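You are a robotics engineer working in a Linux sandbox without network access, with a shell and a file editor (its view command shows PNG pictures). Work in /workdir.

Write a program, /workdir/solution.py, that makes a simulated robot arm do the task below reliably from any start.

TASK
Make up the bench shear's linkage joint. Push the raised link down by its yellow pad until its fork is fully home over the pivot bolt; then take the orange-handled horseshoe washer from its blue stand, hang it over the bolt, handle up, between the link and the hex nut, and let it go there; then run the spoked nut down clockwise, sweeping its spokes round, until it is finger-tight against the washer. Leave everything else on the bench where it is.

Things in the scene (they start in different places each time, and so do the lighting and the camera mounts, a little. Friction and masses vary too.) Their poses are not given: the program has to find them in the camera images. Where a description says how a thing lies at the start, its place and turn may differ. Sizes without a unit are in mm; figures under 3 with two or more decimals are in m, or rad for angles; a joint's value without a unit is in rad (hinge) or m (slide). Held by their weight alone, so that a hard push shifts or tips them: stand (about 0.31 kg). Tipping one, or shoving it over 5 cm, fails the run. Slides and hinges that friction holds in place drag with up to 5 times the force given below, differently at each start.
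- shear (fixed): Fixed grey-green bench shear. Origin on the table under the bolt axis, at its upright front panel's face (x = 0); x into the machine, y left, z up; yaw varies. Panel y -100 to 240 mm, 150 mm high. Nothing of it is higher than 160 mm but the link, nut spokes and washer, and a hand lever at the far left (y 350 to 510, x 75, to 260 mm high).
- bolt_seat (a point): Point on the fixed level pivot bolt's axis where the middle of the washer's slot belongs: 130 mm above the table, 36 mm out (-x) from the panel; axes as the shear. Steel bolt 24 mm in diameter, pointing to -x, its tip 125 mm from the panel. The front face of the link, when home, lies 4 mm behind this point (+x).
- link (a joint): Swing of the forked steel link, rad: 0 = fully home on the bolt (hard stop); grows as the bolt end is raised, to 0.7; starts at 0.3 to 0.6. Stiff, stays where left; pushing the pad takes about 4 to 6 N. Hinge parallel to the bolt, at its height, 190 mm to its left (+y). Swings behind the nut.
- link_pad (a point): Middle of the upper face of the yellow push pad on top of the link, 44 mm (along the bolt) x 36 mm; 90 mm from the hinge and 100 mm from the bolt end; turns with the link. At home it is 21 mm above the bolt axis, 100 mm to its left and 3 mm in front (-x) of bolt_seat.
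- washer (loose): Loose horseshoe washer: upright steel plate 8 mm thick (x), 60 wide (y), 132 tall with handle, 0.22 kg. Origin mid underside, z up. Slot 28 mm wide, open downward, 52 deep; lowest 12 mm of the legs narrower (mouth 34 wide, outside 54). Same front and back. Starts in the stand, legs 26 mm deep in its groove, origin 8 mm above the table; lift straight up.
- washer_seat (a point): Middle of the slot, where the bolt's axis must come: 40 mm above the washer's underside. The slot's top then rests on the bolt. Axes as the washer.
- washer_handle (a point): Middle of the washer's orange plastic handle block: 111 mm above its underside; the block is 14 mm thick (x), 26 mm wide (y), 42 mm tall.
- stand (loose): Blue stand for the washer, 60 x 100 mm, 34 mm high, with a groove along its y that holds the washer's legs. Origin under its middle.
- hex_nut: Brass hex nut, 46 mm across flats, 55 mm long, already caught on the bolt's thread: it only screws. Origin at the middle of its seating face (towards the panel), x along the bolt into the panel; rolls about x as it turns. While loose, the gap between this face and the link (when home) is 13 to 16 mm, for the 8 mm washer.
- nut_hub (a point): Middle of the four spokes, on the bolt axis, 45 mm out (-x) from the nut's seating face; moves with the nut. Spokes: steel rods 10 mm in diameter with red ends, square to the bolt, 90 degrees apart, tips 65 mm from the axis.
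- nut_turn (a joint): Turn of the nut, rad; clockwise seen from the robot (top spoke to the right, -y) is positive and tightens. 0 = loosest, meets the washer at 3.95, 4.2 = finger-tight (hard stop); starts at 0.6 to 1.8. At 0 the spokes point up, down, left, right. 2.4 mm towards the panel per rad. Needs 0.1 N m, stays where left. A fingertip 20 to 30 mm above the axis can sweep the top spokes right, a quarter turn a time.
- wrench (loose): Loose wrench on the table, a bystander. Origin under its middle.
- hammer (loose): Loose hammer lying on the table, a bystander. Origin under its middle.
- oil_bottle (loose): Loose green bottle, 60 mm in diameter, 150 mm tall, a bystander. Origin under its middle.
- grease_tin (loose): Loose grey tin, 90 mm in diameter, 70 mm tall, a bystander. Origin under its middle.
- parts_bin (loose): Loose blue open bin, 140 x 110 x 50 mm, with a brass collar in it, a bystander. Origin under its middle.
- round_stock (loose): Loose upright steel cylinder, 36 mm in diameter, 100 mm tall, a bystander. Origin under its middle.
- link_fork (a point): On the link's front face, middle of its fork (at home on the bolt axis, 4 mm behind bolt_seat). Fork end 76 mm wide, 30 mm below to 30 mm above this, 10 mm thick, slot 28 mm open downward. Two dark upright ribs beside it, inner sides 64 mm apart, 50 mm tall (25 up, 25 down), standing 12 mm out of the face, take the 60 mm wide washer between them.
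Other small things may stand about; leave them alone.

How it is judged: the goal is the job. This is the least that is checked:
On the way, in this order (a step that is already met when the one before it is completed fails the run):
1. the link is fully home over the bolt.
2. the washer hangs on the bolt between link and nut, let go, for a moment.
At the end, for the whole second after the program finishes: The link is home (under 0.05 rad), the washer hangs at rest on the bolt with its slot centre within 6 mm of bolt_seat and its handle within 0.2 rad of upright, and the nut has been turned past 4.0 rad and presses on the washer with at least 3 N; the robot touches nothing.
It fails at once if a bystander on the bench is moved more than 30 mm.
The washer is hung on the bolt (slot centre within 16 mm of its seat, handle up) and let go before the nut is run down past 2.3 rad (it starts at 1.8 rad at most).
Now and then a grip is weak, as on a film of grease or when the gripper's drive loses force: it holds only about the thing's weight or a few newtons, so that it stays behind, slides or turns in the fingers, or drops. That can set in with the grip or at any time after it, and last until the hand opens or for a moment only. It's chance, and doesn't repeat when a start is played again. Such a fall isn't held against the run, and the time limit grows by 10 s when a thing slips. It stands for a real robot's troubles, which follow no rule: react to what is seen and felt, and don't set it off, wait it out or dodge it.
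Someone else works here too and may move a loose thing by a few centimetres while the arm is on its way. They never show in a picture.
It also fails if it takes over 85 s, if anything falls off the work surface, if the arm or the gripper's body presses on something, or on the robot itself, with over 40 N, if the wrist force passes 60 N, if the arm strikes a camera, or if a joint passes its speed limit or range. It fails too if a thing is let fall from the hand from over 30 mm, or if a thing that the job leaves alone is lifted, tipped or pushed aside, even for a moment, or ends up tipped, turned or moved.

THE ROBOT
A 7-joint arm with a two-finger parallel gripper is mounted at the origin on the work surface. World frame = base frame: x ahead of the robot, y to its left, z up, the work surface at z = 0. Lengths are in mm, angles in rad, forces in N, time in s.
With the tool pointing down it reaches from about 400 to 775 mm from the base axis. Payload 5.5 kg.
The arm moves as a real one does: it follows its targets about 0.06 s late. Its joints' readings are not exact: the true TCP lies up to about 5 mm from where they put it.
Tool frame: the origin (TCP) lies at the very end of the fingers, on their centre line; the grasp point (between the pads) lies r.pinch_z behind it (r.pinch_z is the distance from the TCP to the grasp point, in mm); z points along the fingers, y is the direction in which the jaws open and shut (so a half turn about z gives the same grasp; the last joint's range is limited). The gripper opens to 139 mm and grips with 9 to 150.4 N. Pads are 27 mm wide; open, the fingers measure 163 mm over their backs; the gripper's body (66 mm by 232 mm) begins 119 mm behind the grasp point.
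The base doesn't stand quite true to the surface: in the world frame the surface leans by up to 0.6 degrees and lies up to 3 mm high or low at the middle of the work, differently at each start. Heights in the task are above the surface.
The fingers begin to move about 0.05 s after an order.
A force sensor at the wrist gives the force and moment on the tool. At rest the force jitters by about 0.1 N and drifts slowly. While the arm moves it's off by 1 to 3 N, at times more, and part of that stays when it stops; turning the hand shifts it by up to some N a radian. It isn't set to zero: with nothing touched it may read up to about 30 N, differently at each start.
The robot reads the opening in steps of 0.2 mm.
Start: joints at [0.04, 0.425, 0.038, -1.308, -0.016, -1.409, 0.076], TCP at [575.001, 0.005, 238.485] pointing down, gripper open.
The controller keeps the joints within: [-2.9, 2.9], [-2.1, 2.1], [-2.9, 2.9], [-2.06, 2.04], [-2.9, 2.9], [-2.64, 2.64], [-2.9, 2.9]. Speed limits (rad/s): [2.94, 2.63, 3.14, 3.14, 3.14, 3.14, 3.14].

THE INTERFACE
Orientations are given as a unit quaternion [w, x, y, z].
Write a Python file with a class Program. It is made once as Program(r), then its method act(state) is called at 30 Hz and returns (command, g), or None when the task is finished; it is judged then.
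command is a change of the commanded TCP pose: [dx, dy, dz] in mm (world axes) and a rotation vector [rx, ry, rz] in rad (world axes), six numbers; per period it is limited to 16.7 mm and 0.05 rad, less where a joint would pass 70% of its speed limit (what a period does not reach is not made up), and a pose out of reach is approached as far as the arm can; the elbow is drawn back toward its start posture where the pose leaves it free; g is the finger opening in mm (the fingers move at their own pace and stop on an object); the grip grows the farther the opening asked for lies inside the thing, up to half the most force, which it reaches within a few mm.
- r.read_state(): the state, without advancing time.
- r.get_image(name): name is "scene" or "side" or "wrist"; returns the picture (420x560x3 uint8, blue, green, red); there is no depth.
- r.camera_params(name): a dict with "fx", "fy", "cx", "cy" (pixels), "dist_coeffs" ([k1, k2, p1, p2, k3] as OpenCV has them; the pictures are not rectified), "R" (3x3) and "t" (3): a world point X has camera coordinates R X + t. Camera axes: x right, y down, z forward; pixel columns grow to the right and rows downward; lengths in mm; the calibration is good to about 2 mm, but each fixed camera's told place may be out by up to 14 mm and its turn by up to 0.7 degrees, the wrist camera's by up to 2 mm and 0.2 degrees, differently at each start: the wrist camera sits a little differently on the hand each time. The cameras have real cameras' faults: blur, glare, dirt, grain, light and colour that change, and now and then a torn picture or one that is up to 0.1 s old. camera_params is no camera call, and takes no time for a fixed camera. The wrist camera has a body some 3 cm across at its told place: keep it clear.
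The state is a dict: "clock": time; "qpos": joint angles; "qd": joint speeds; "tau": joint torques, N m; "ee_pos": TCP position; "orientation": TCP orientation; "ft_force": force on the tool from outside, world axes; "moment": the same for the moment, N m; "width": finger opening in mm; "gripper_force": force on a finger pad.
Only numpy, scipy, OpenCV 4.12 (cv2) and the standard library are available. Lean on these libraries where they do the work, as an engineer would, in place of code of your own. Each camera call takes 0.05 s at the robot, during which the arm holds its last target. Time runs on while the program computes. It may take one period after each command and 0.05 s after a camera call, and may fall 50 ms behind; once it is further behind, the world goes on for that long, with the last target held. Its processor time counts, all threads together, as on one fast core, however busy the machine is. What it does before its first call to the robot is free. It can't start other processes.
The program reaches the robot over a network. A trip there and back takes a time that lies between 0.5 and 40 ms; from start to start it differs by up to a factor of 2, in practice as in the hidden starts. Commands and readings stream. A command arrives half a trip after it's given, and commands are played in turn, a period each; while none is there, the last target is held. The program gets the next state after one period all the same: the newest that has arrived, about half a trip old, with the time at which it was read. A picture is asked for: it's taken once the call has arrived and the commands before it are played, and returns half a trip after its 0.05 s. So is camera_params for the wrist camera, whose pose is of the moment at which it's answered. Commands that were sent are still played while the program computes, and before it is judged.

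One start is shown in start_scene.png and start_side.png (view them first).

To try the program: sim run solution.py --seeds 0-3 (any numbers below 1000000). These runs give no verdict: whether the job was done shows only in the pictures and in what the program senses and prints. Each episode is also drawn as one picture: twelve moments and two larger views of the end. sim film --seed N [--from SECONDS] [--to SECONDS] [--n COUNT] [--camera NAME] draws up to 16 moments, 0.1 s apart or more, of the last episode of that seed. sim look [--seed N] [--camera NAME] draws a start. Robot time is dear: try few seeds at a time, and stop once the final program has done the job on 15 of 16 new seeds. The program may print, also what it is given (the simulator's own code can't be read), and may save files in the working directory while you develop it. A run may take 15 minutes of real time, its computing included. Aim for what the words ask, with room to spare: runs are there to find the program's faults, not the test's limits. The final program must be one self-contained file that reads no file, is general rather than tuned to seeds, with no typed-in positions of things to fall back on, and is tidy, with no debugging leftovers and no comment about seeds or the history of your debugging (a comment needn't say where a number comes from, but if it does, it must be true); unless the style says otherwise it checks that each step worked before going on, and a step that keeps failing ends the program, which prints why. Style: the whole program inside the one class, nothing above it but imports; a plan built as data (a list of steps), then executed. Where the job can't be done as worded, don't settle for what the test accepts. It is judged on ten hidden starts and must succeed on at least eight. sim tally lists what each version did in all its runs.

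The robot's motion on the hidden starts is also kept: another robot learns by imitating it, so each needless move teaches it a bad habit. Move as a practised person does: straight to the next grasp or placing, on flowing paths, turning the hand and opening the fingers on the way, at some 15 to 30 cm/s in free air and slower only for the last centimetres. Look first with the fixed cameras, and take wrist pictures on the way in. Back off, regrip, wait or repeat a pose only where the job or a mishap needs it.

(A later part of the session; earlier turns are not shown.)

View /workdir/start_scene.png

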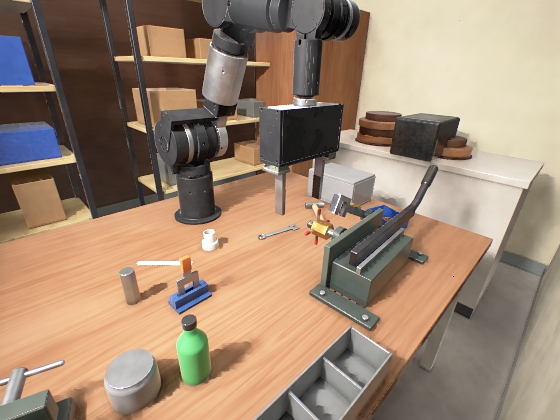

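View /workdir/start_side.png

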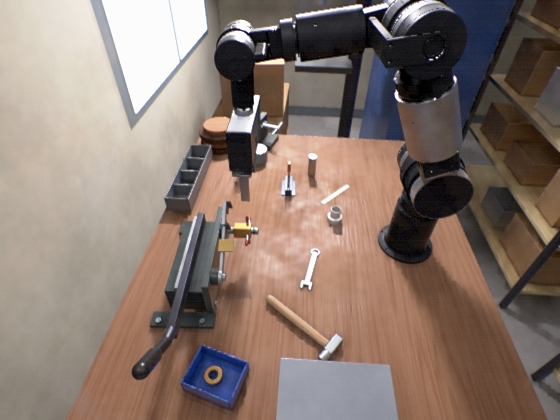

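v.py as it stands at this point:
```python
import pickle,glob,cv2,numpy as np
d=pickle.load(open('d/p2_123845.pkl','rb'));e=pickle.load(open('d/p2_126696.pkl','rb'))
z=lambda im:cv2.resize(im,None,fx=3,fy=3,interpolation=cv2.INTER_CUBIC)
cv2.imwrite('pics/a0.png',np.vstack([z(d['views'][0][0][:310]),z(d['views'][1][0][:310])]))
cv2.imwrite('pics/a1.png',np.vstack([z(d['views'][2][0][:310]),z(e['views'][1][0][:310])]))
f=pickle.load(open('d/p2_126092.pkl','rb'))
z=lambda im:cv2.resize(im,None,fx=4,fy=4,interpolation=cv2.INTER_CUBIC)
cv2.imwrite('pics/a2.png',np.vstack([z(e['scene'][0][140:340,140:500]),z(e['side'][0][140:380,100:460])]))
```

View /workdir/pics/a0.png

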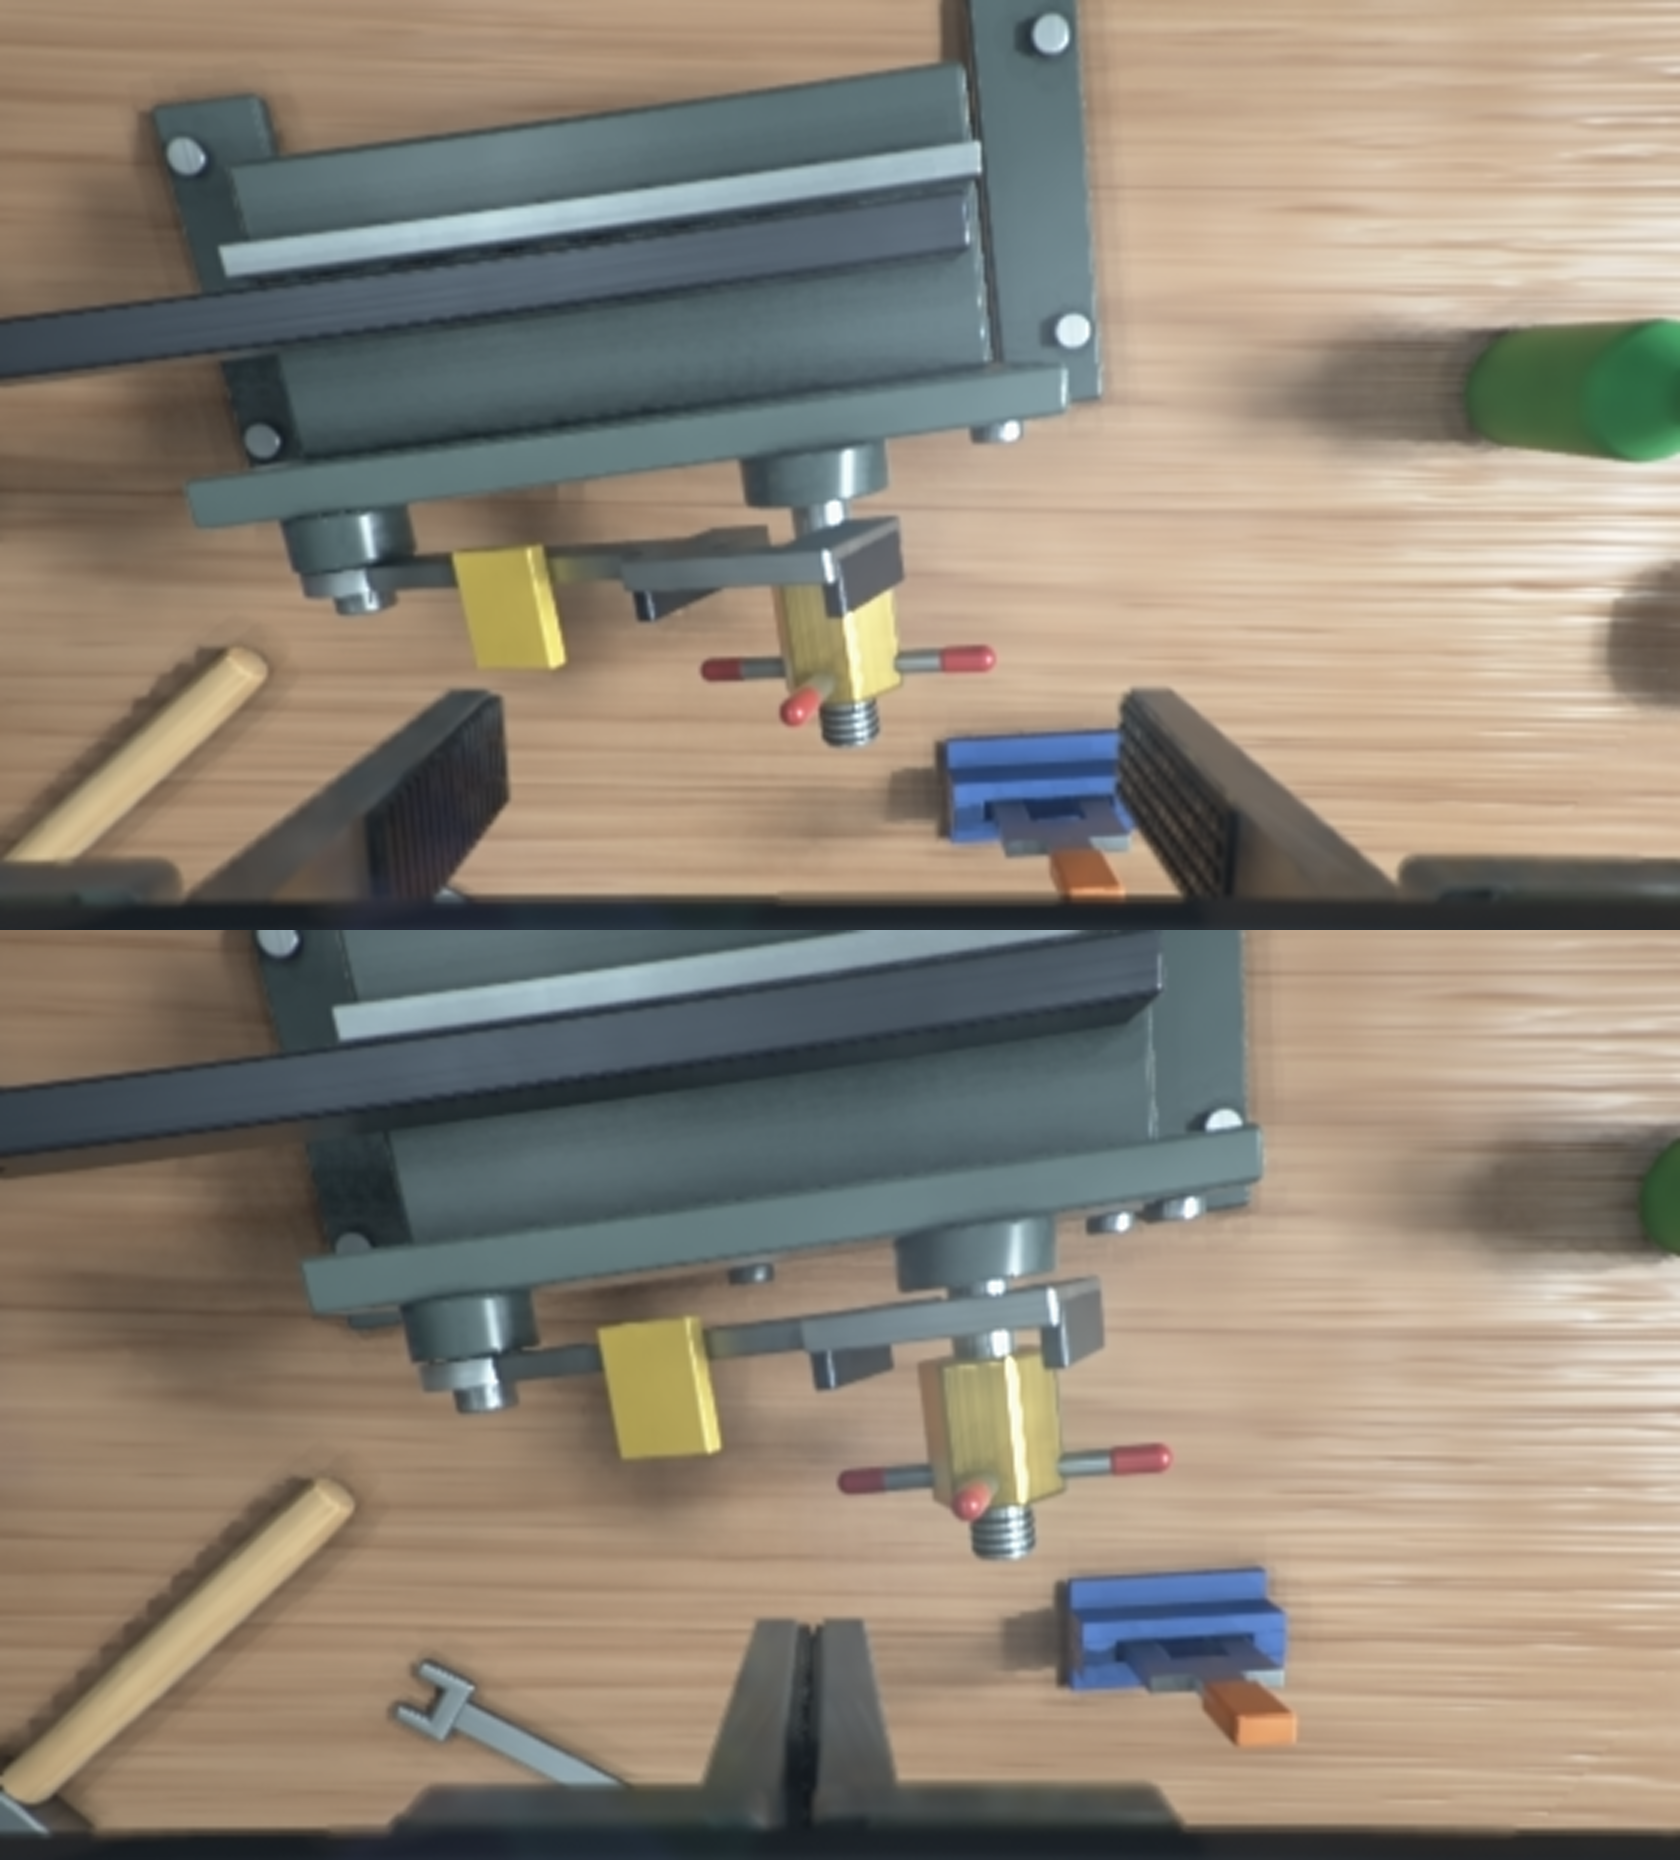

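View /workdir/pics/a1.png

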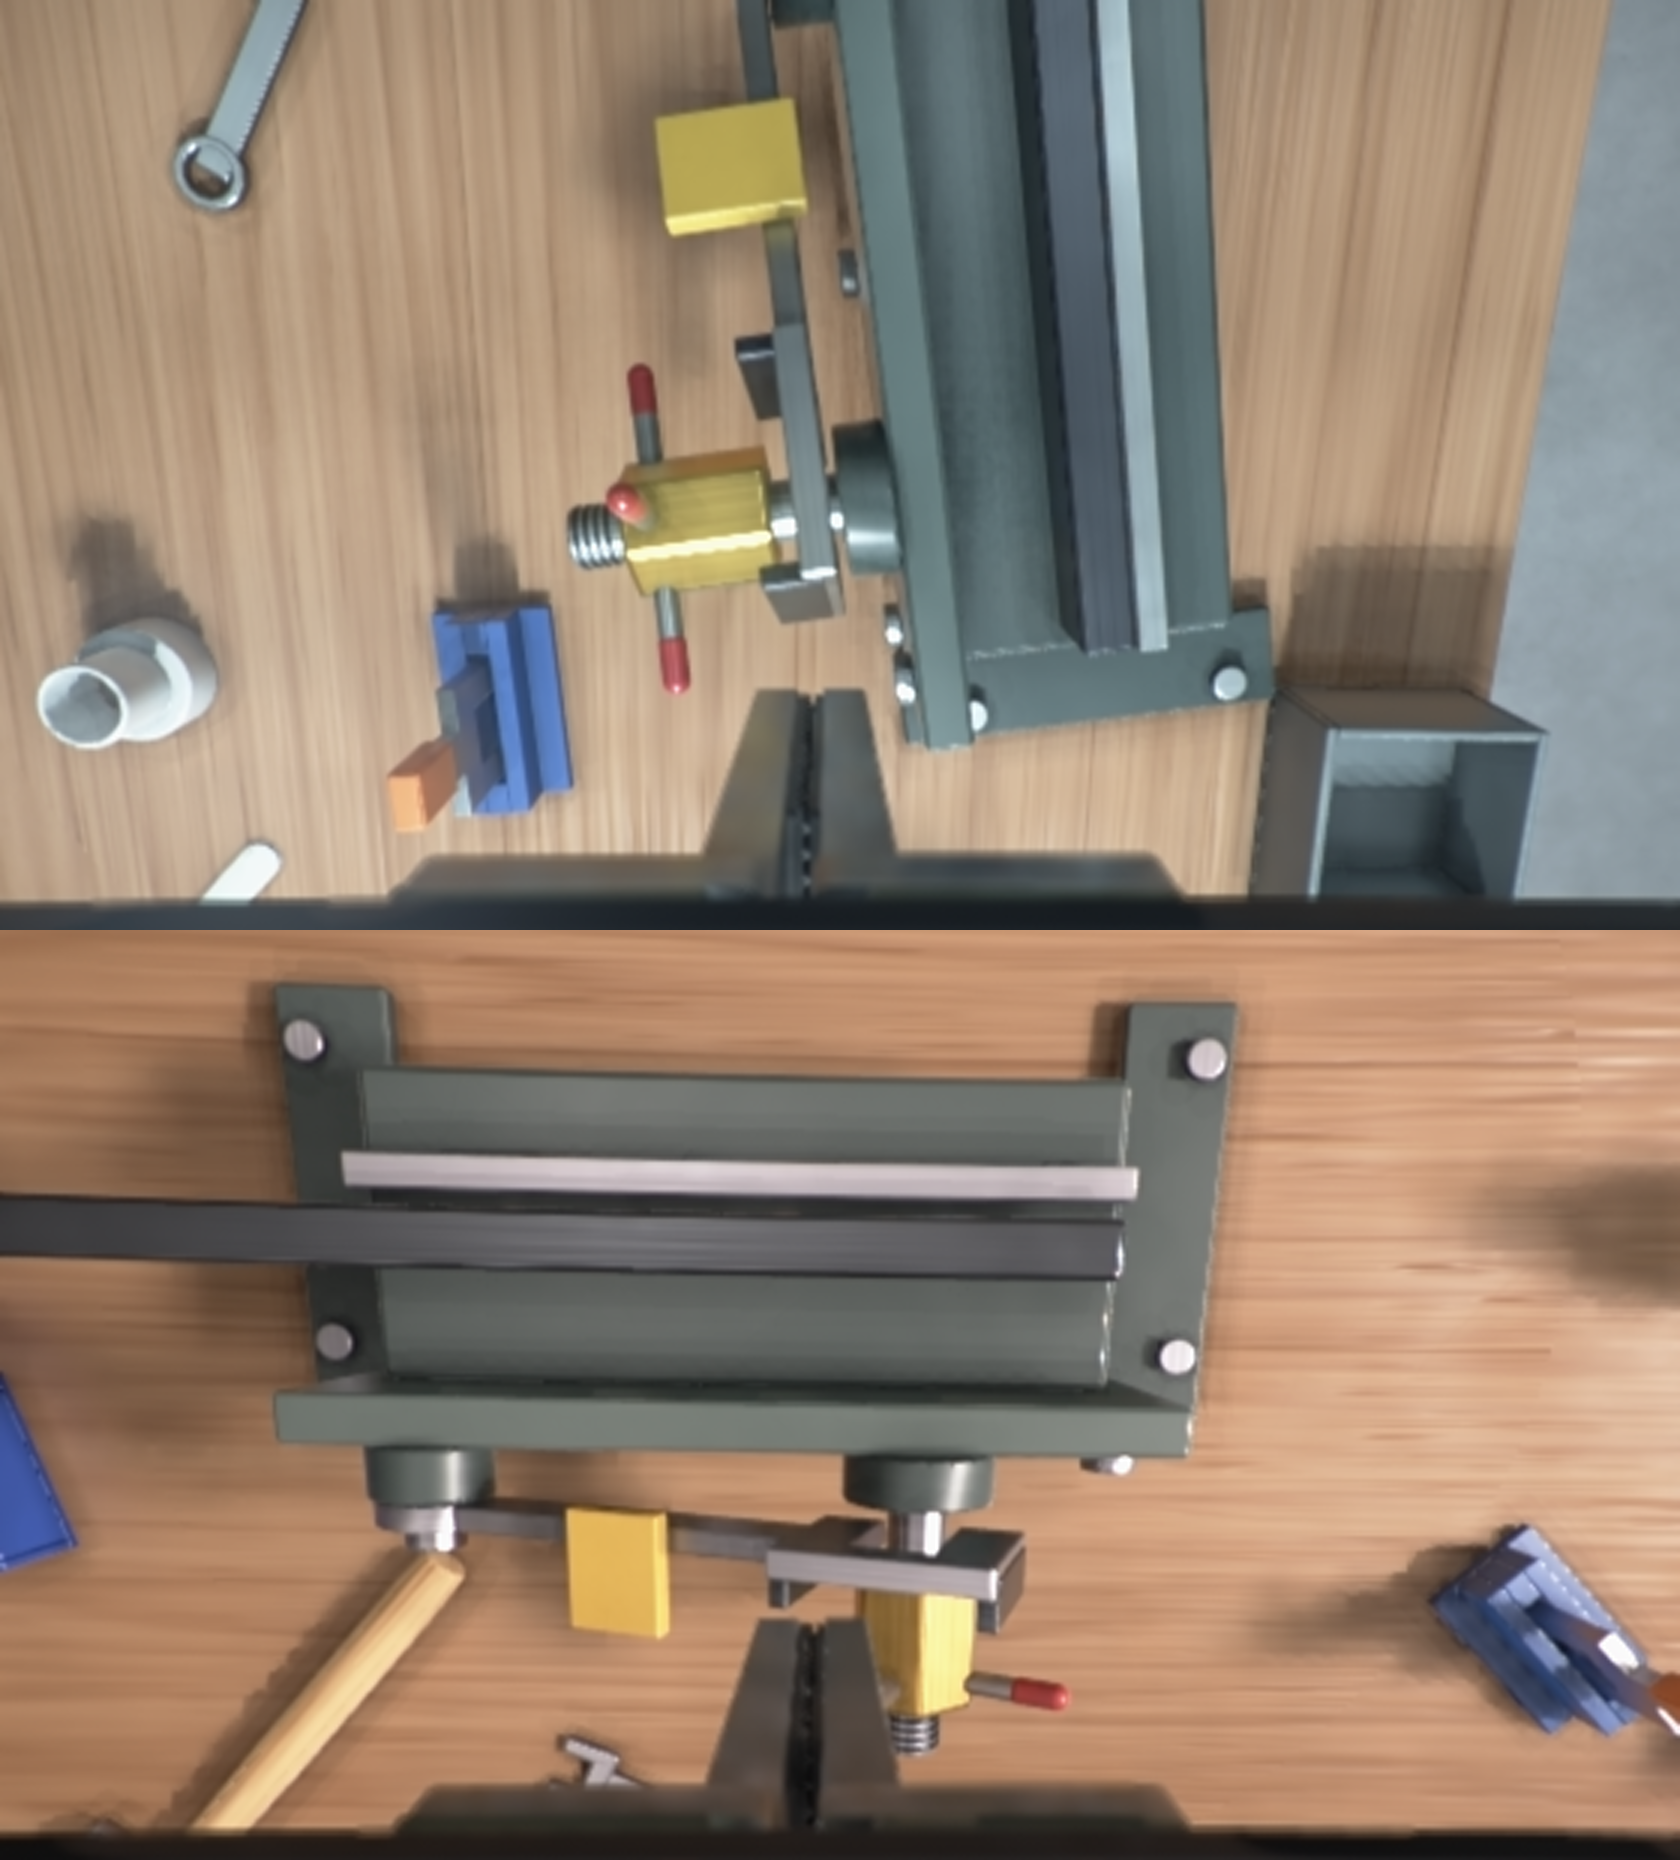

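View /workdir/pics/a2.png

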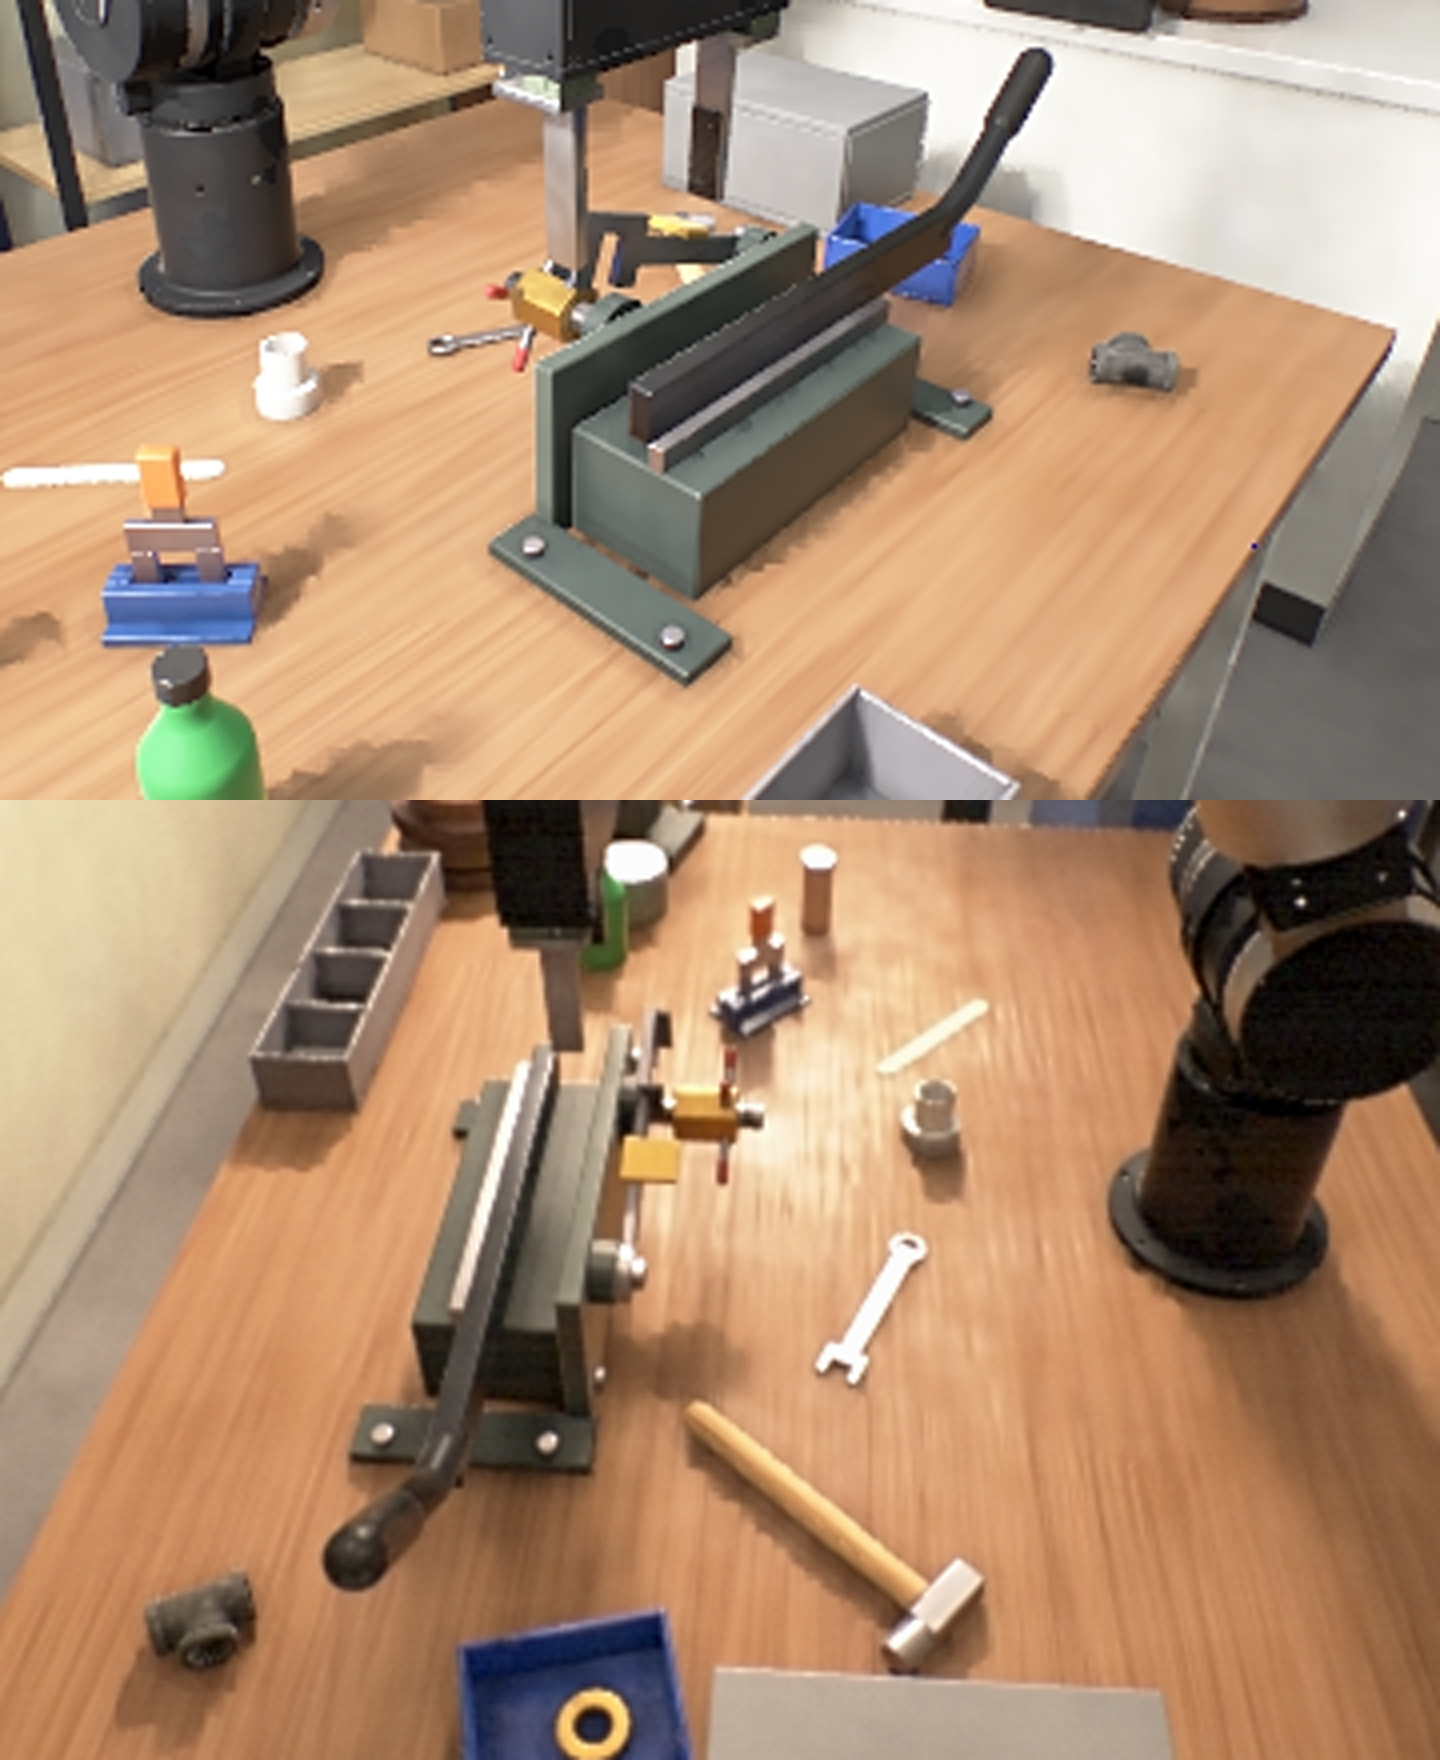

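```bash
cd /workdir; cat > tri.py <<'E'
import pickle,cv2,numpy as np
np.set_printoptions(precision=1,suppress=True)
def ray(c,uv):
    K=np.array([[c['fx'],0,c['cx']],[0,c['fy'],c['cy']],[0,0,1]])
    n=cv2.undistortPoints(np.array([[uv]],float),K,c['dist_coeffs'])[0,0]
    d=c['R'].T@np.r_[n,1];return -c['R'].T@c['t'],d/np.linalg.norm(d)
def tri(rs):
    A=sum(np.eye(3)-np.outer(d,d) for o,d in rs);b=sum((np.eye(3)-np.outer(d,d))@o for o,d in rs);return np.linalg.solve(A,b)
def atz(r,z): return r[0]+r[1]*(z-r[0][2])/r[1][2]
e=pickle.load(open('d/p2_126696.pkl','rb'))
W=lambda u,v:ray(e['views'][1][1],((u+.5)/3-.5,(v-930+.5)/3-.5))
S=lambda u,v:ray(e['scene'][1],((u+.5)/4-.5+140,(v+.5)/4-.5+140))
a=atz(W(1192,1457),150);b=atz(W(277,1440),150);print(a,b,np.linalg.norm(a-b))
y=(b-a)/np.linalg.norm(b-a);R=np.c_[[y[1],-y[0],0],y,[0,0,1]];o=a+100*y-[0,0,150];print(o,np.arctan2(R[1,0],R[0,0]))
L=lambda p:R.T@(p-o)
for n,w,s in [('panel back',(1194,1408),(552,370)),('body',(1132,1082),(703,493)),('blade',(1137,1168),(664,452)),('bar',(1120,1278),(630,381)),('foot',(1237,1003),(687,676)),('bolt',(1207,1058),(672,633)),('bolt2',(1177,1356),(533,544)),('footL',(277,984),(990,405)),('bodyL',(362,1070),(920,336))]:
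    print(n,L(tri([W(*w),S(*s)])))
for n,w,z in [('panelb',(277,1390),150),('body',(1132,1082),90),('bodyL',(362,1070),90),('blade',(1137,1168),110),('blade',(1137,1198),110),('bladeL',(343,1152),110),('bar',(1120,1278),140),('bar',(1123,1220),140),('foot',(1237,1003),10),('foot',(1130,1003),10),('footL',(277,984),10),('footL',(390,986),10),('bolt',(1207,1058),16),('bolt',(1177,1356),16),('bolt',(303,1040),16),('bolt',(334,1341),16),('boss',(845,1490),130),('boss',(994,1490),130),('boss',(367,1480),130),('boss',(493,1480),130),('hub',(377,1515),130),('pin',(405,1540),130),('pin',(465,1540),130)]:
    print(n,L(atz(W(*w),z)))
d=pickle.load(open('d/p2_123845.pkl','rb'))
W=lambda u,v:ray(d['views'][1][1],((u+.5)/3-.5,(v-930+.5)/3-.5))
V=lambda u,v:ray(d['views'][2][1],((u+.5)/3-.5,(v+.5)/3-.5))
print('stand');P=[]
for w,z in [((1068,1580),8),((1264,1568),8),((1080,1622),34),((1283,1610),34),((1083,1660),34),((1286,1650),34),((1070,1690),8),((1237,1720),132),((1294,1716),132),((1238,1744),132),((1150,1675),75),((1283,1668),75)]: print(atz(W(*w),z))
c=d['views'][1][1];st=d['views'][1][2]
print('finger',atz(W(758,1620),st['ee_pos'][2])-st['ee_pos'],atz(W(862,1620),st['ee_pos'][2])-st['ee_pos'],st['width'])
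E
python3 tri.py; cat > v.py <<'E'
import pickle,glob,cv2,numpy as np
z=lambda im:cv2.resize(im,None,fx=6,fy=6,interpolation=cv2.INTER_CUBIC)
L=lambda n:pickle.load(open('d/p2_%d.pkl'%n,'rb'))
a=[z(L(126092)['views'][4][0][50:180,260:390]),z(L(126218)['views'][4][0][50:180,305:435]),z(L(126341)['views'][4][0][10:140,290:420]),z(L(123845)['views'][4][0][140:270,110:240])]
cv2.imwrite('pics/a0.png',np.vstack([np.hstack(a[:2]),np.hstack(a[2:])]))
E
python3 v.py
```

View /workdir/pics/a0.png

```text
[543.9 -79.1 150. ] [550.2 257.5 150. ] 336.65851013657925
[545.8  20.9   0. ] -0.01885541762076314
panel back [ 20.6 -97.6 147.2]
body [140.5 -77.2  96.5]
blade [107.4 -78.1 112.7]
bar [ 66.2 -67.3 145.3]
foot [ 187.  -141.3   13.4]
bolt [ 162.5 -127.7   23.2]
bolt2 [  32.7 -128.7   18.9]
footL [179.8 277.8  19.3]
bodyL [135.1 216.3  93.7]
panelb [ 18.2 234.8 150. ]
body [138.  -81.5  90. ]
bodyL [136.1 218.   90. ]
blade [104.5 -81.2 110. ]
blade [ 93.7 -82.2 110. ]
bladeL [104.1 220.  110. ]
bar [ 63.7 -70.7 140. ]
bar [ 83.8 -70.  140. ]
foot [ 184.3 -145.    10. ]
foot [184.  -97.3  10. ]
footL [183.2 283.1  10. ]
footL [184.1 233.6  10. ]
bolt [ 160.7 -132.3   16. ]
bolt [  29.5 -132.1   16. ]
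bolt [159.8 271.7  16. ]
bolt [ 28.9 271.2  16. ]
boss [-18.1  27.8 130. ]
boss [-17.1 -30.6 130. ]
boss [-17.7 213.8 130. ]
boss [-16.7 165.3 130. ]
hub [-31.5 211.1 130. ]
pin [-41.4 201.  130. ]
pin [-41.  177.6 130. ]
stand
[459.4 -67.    8. ]
[ 465.7 -166.1    8. ]
[444.8 -68.3  34. ]
[ 451.  -166.8   34. ]
[425.1 -70.7  34. ]
[ 430.4 -170.2   34. ]
[399.6 -71.    8. ]
[ 432.9 -111.3  132. ]
[ 434.8 -134.1  132. ]
[ 422.4 -112.6  132. ]
[431.9 -92.   75. ]
[ 435.4 -152.1   75. ]
finger [13. 11. -0.] [ 13.  -12.5   0. ] 0.474
```

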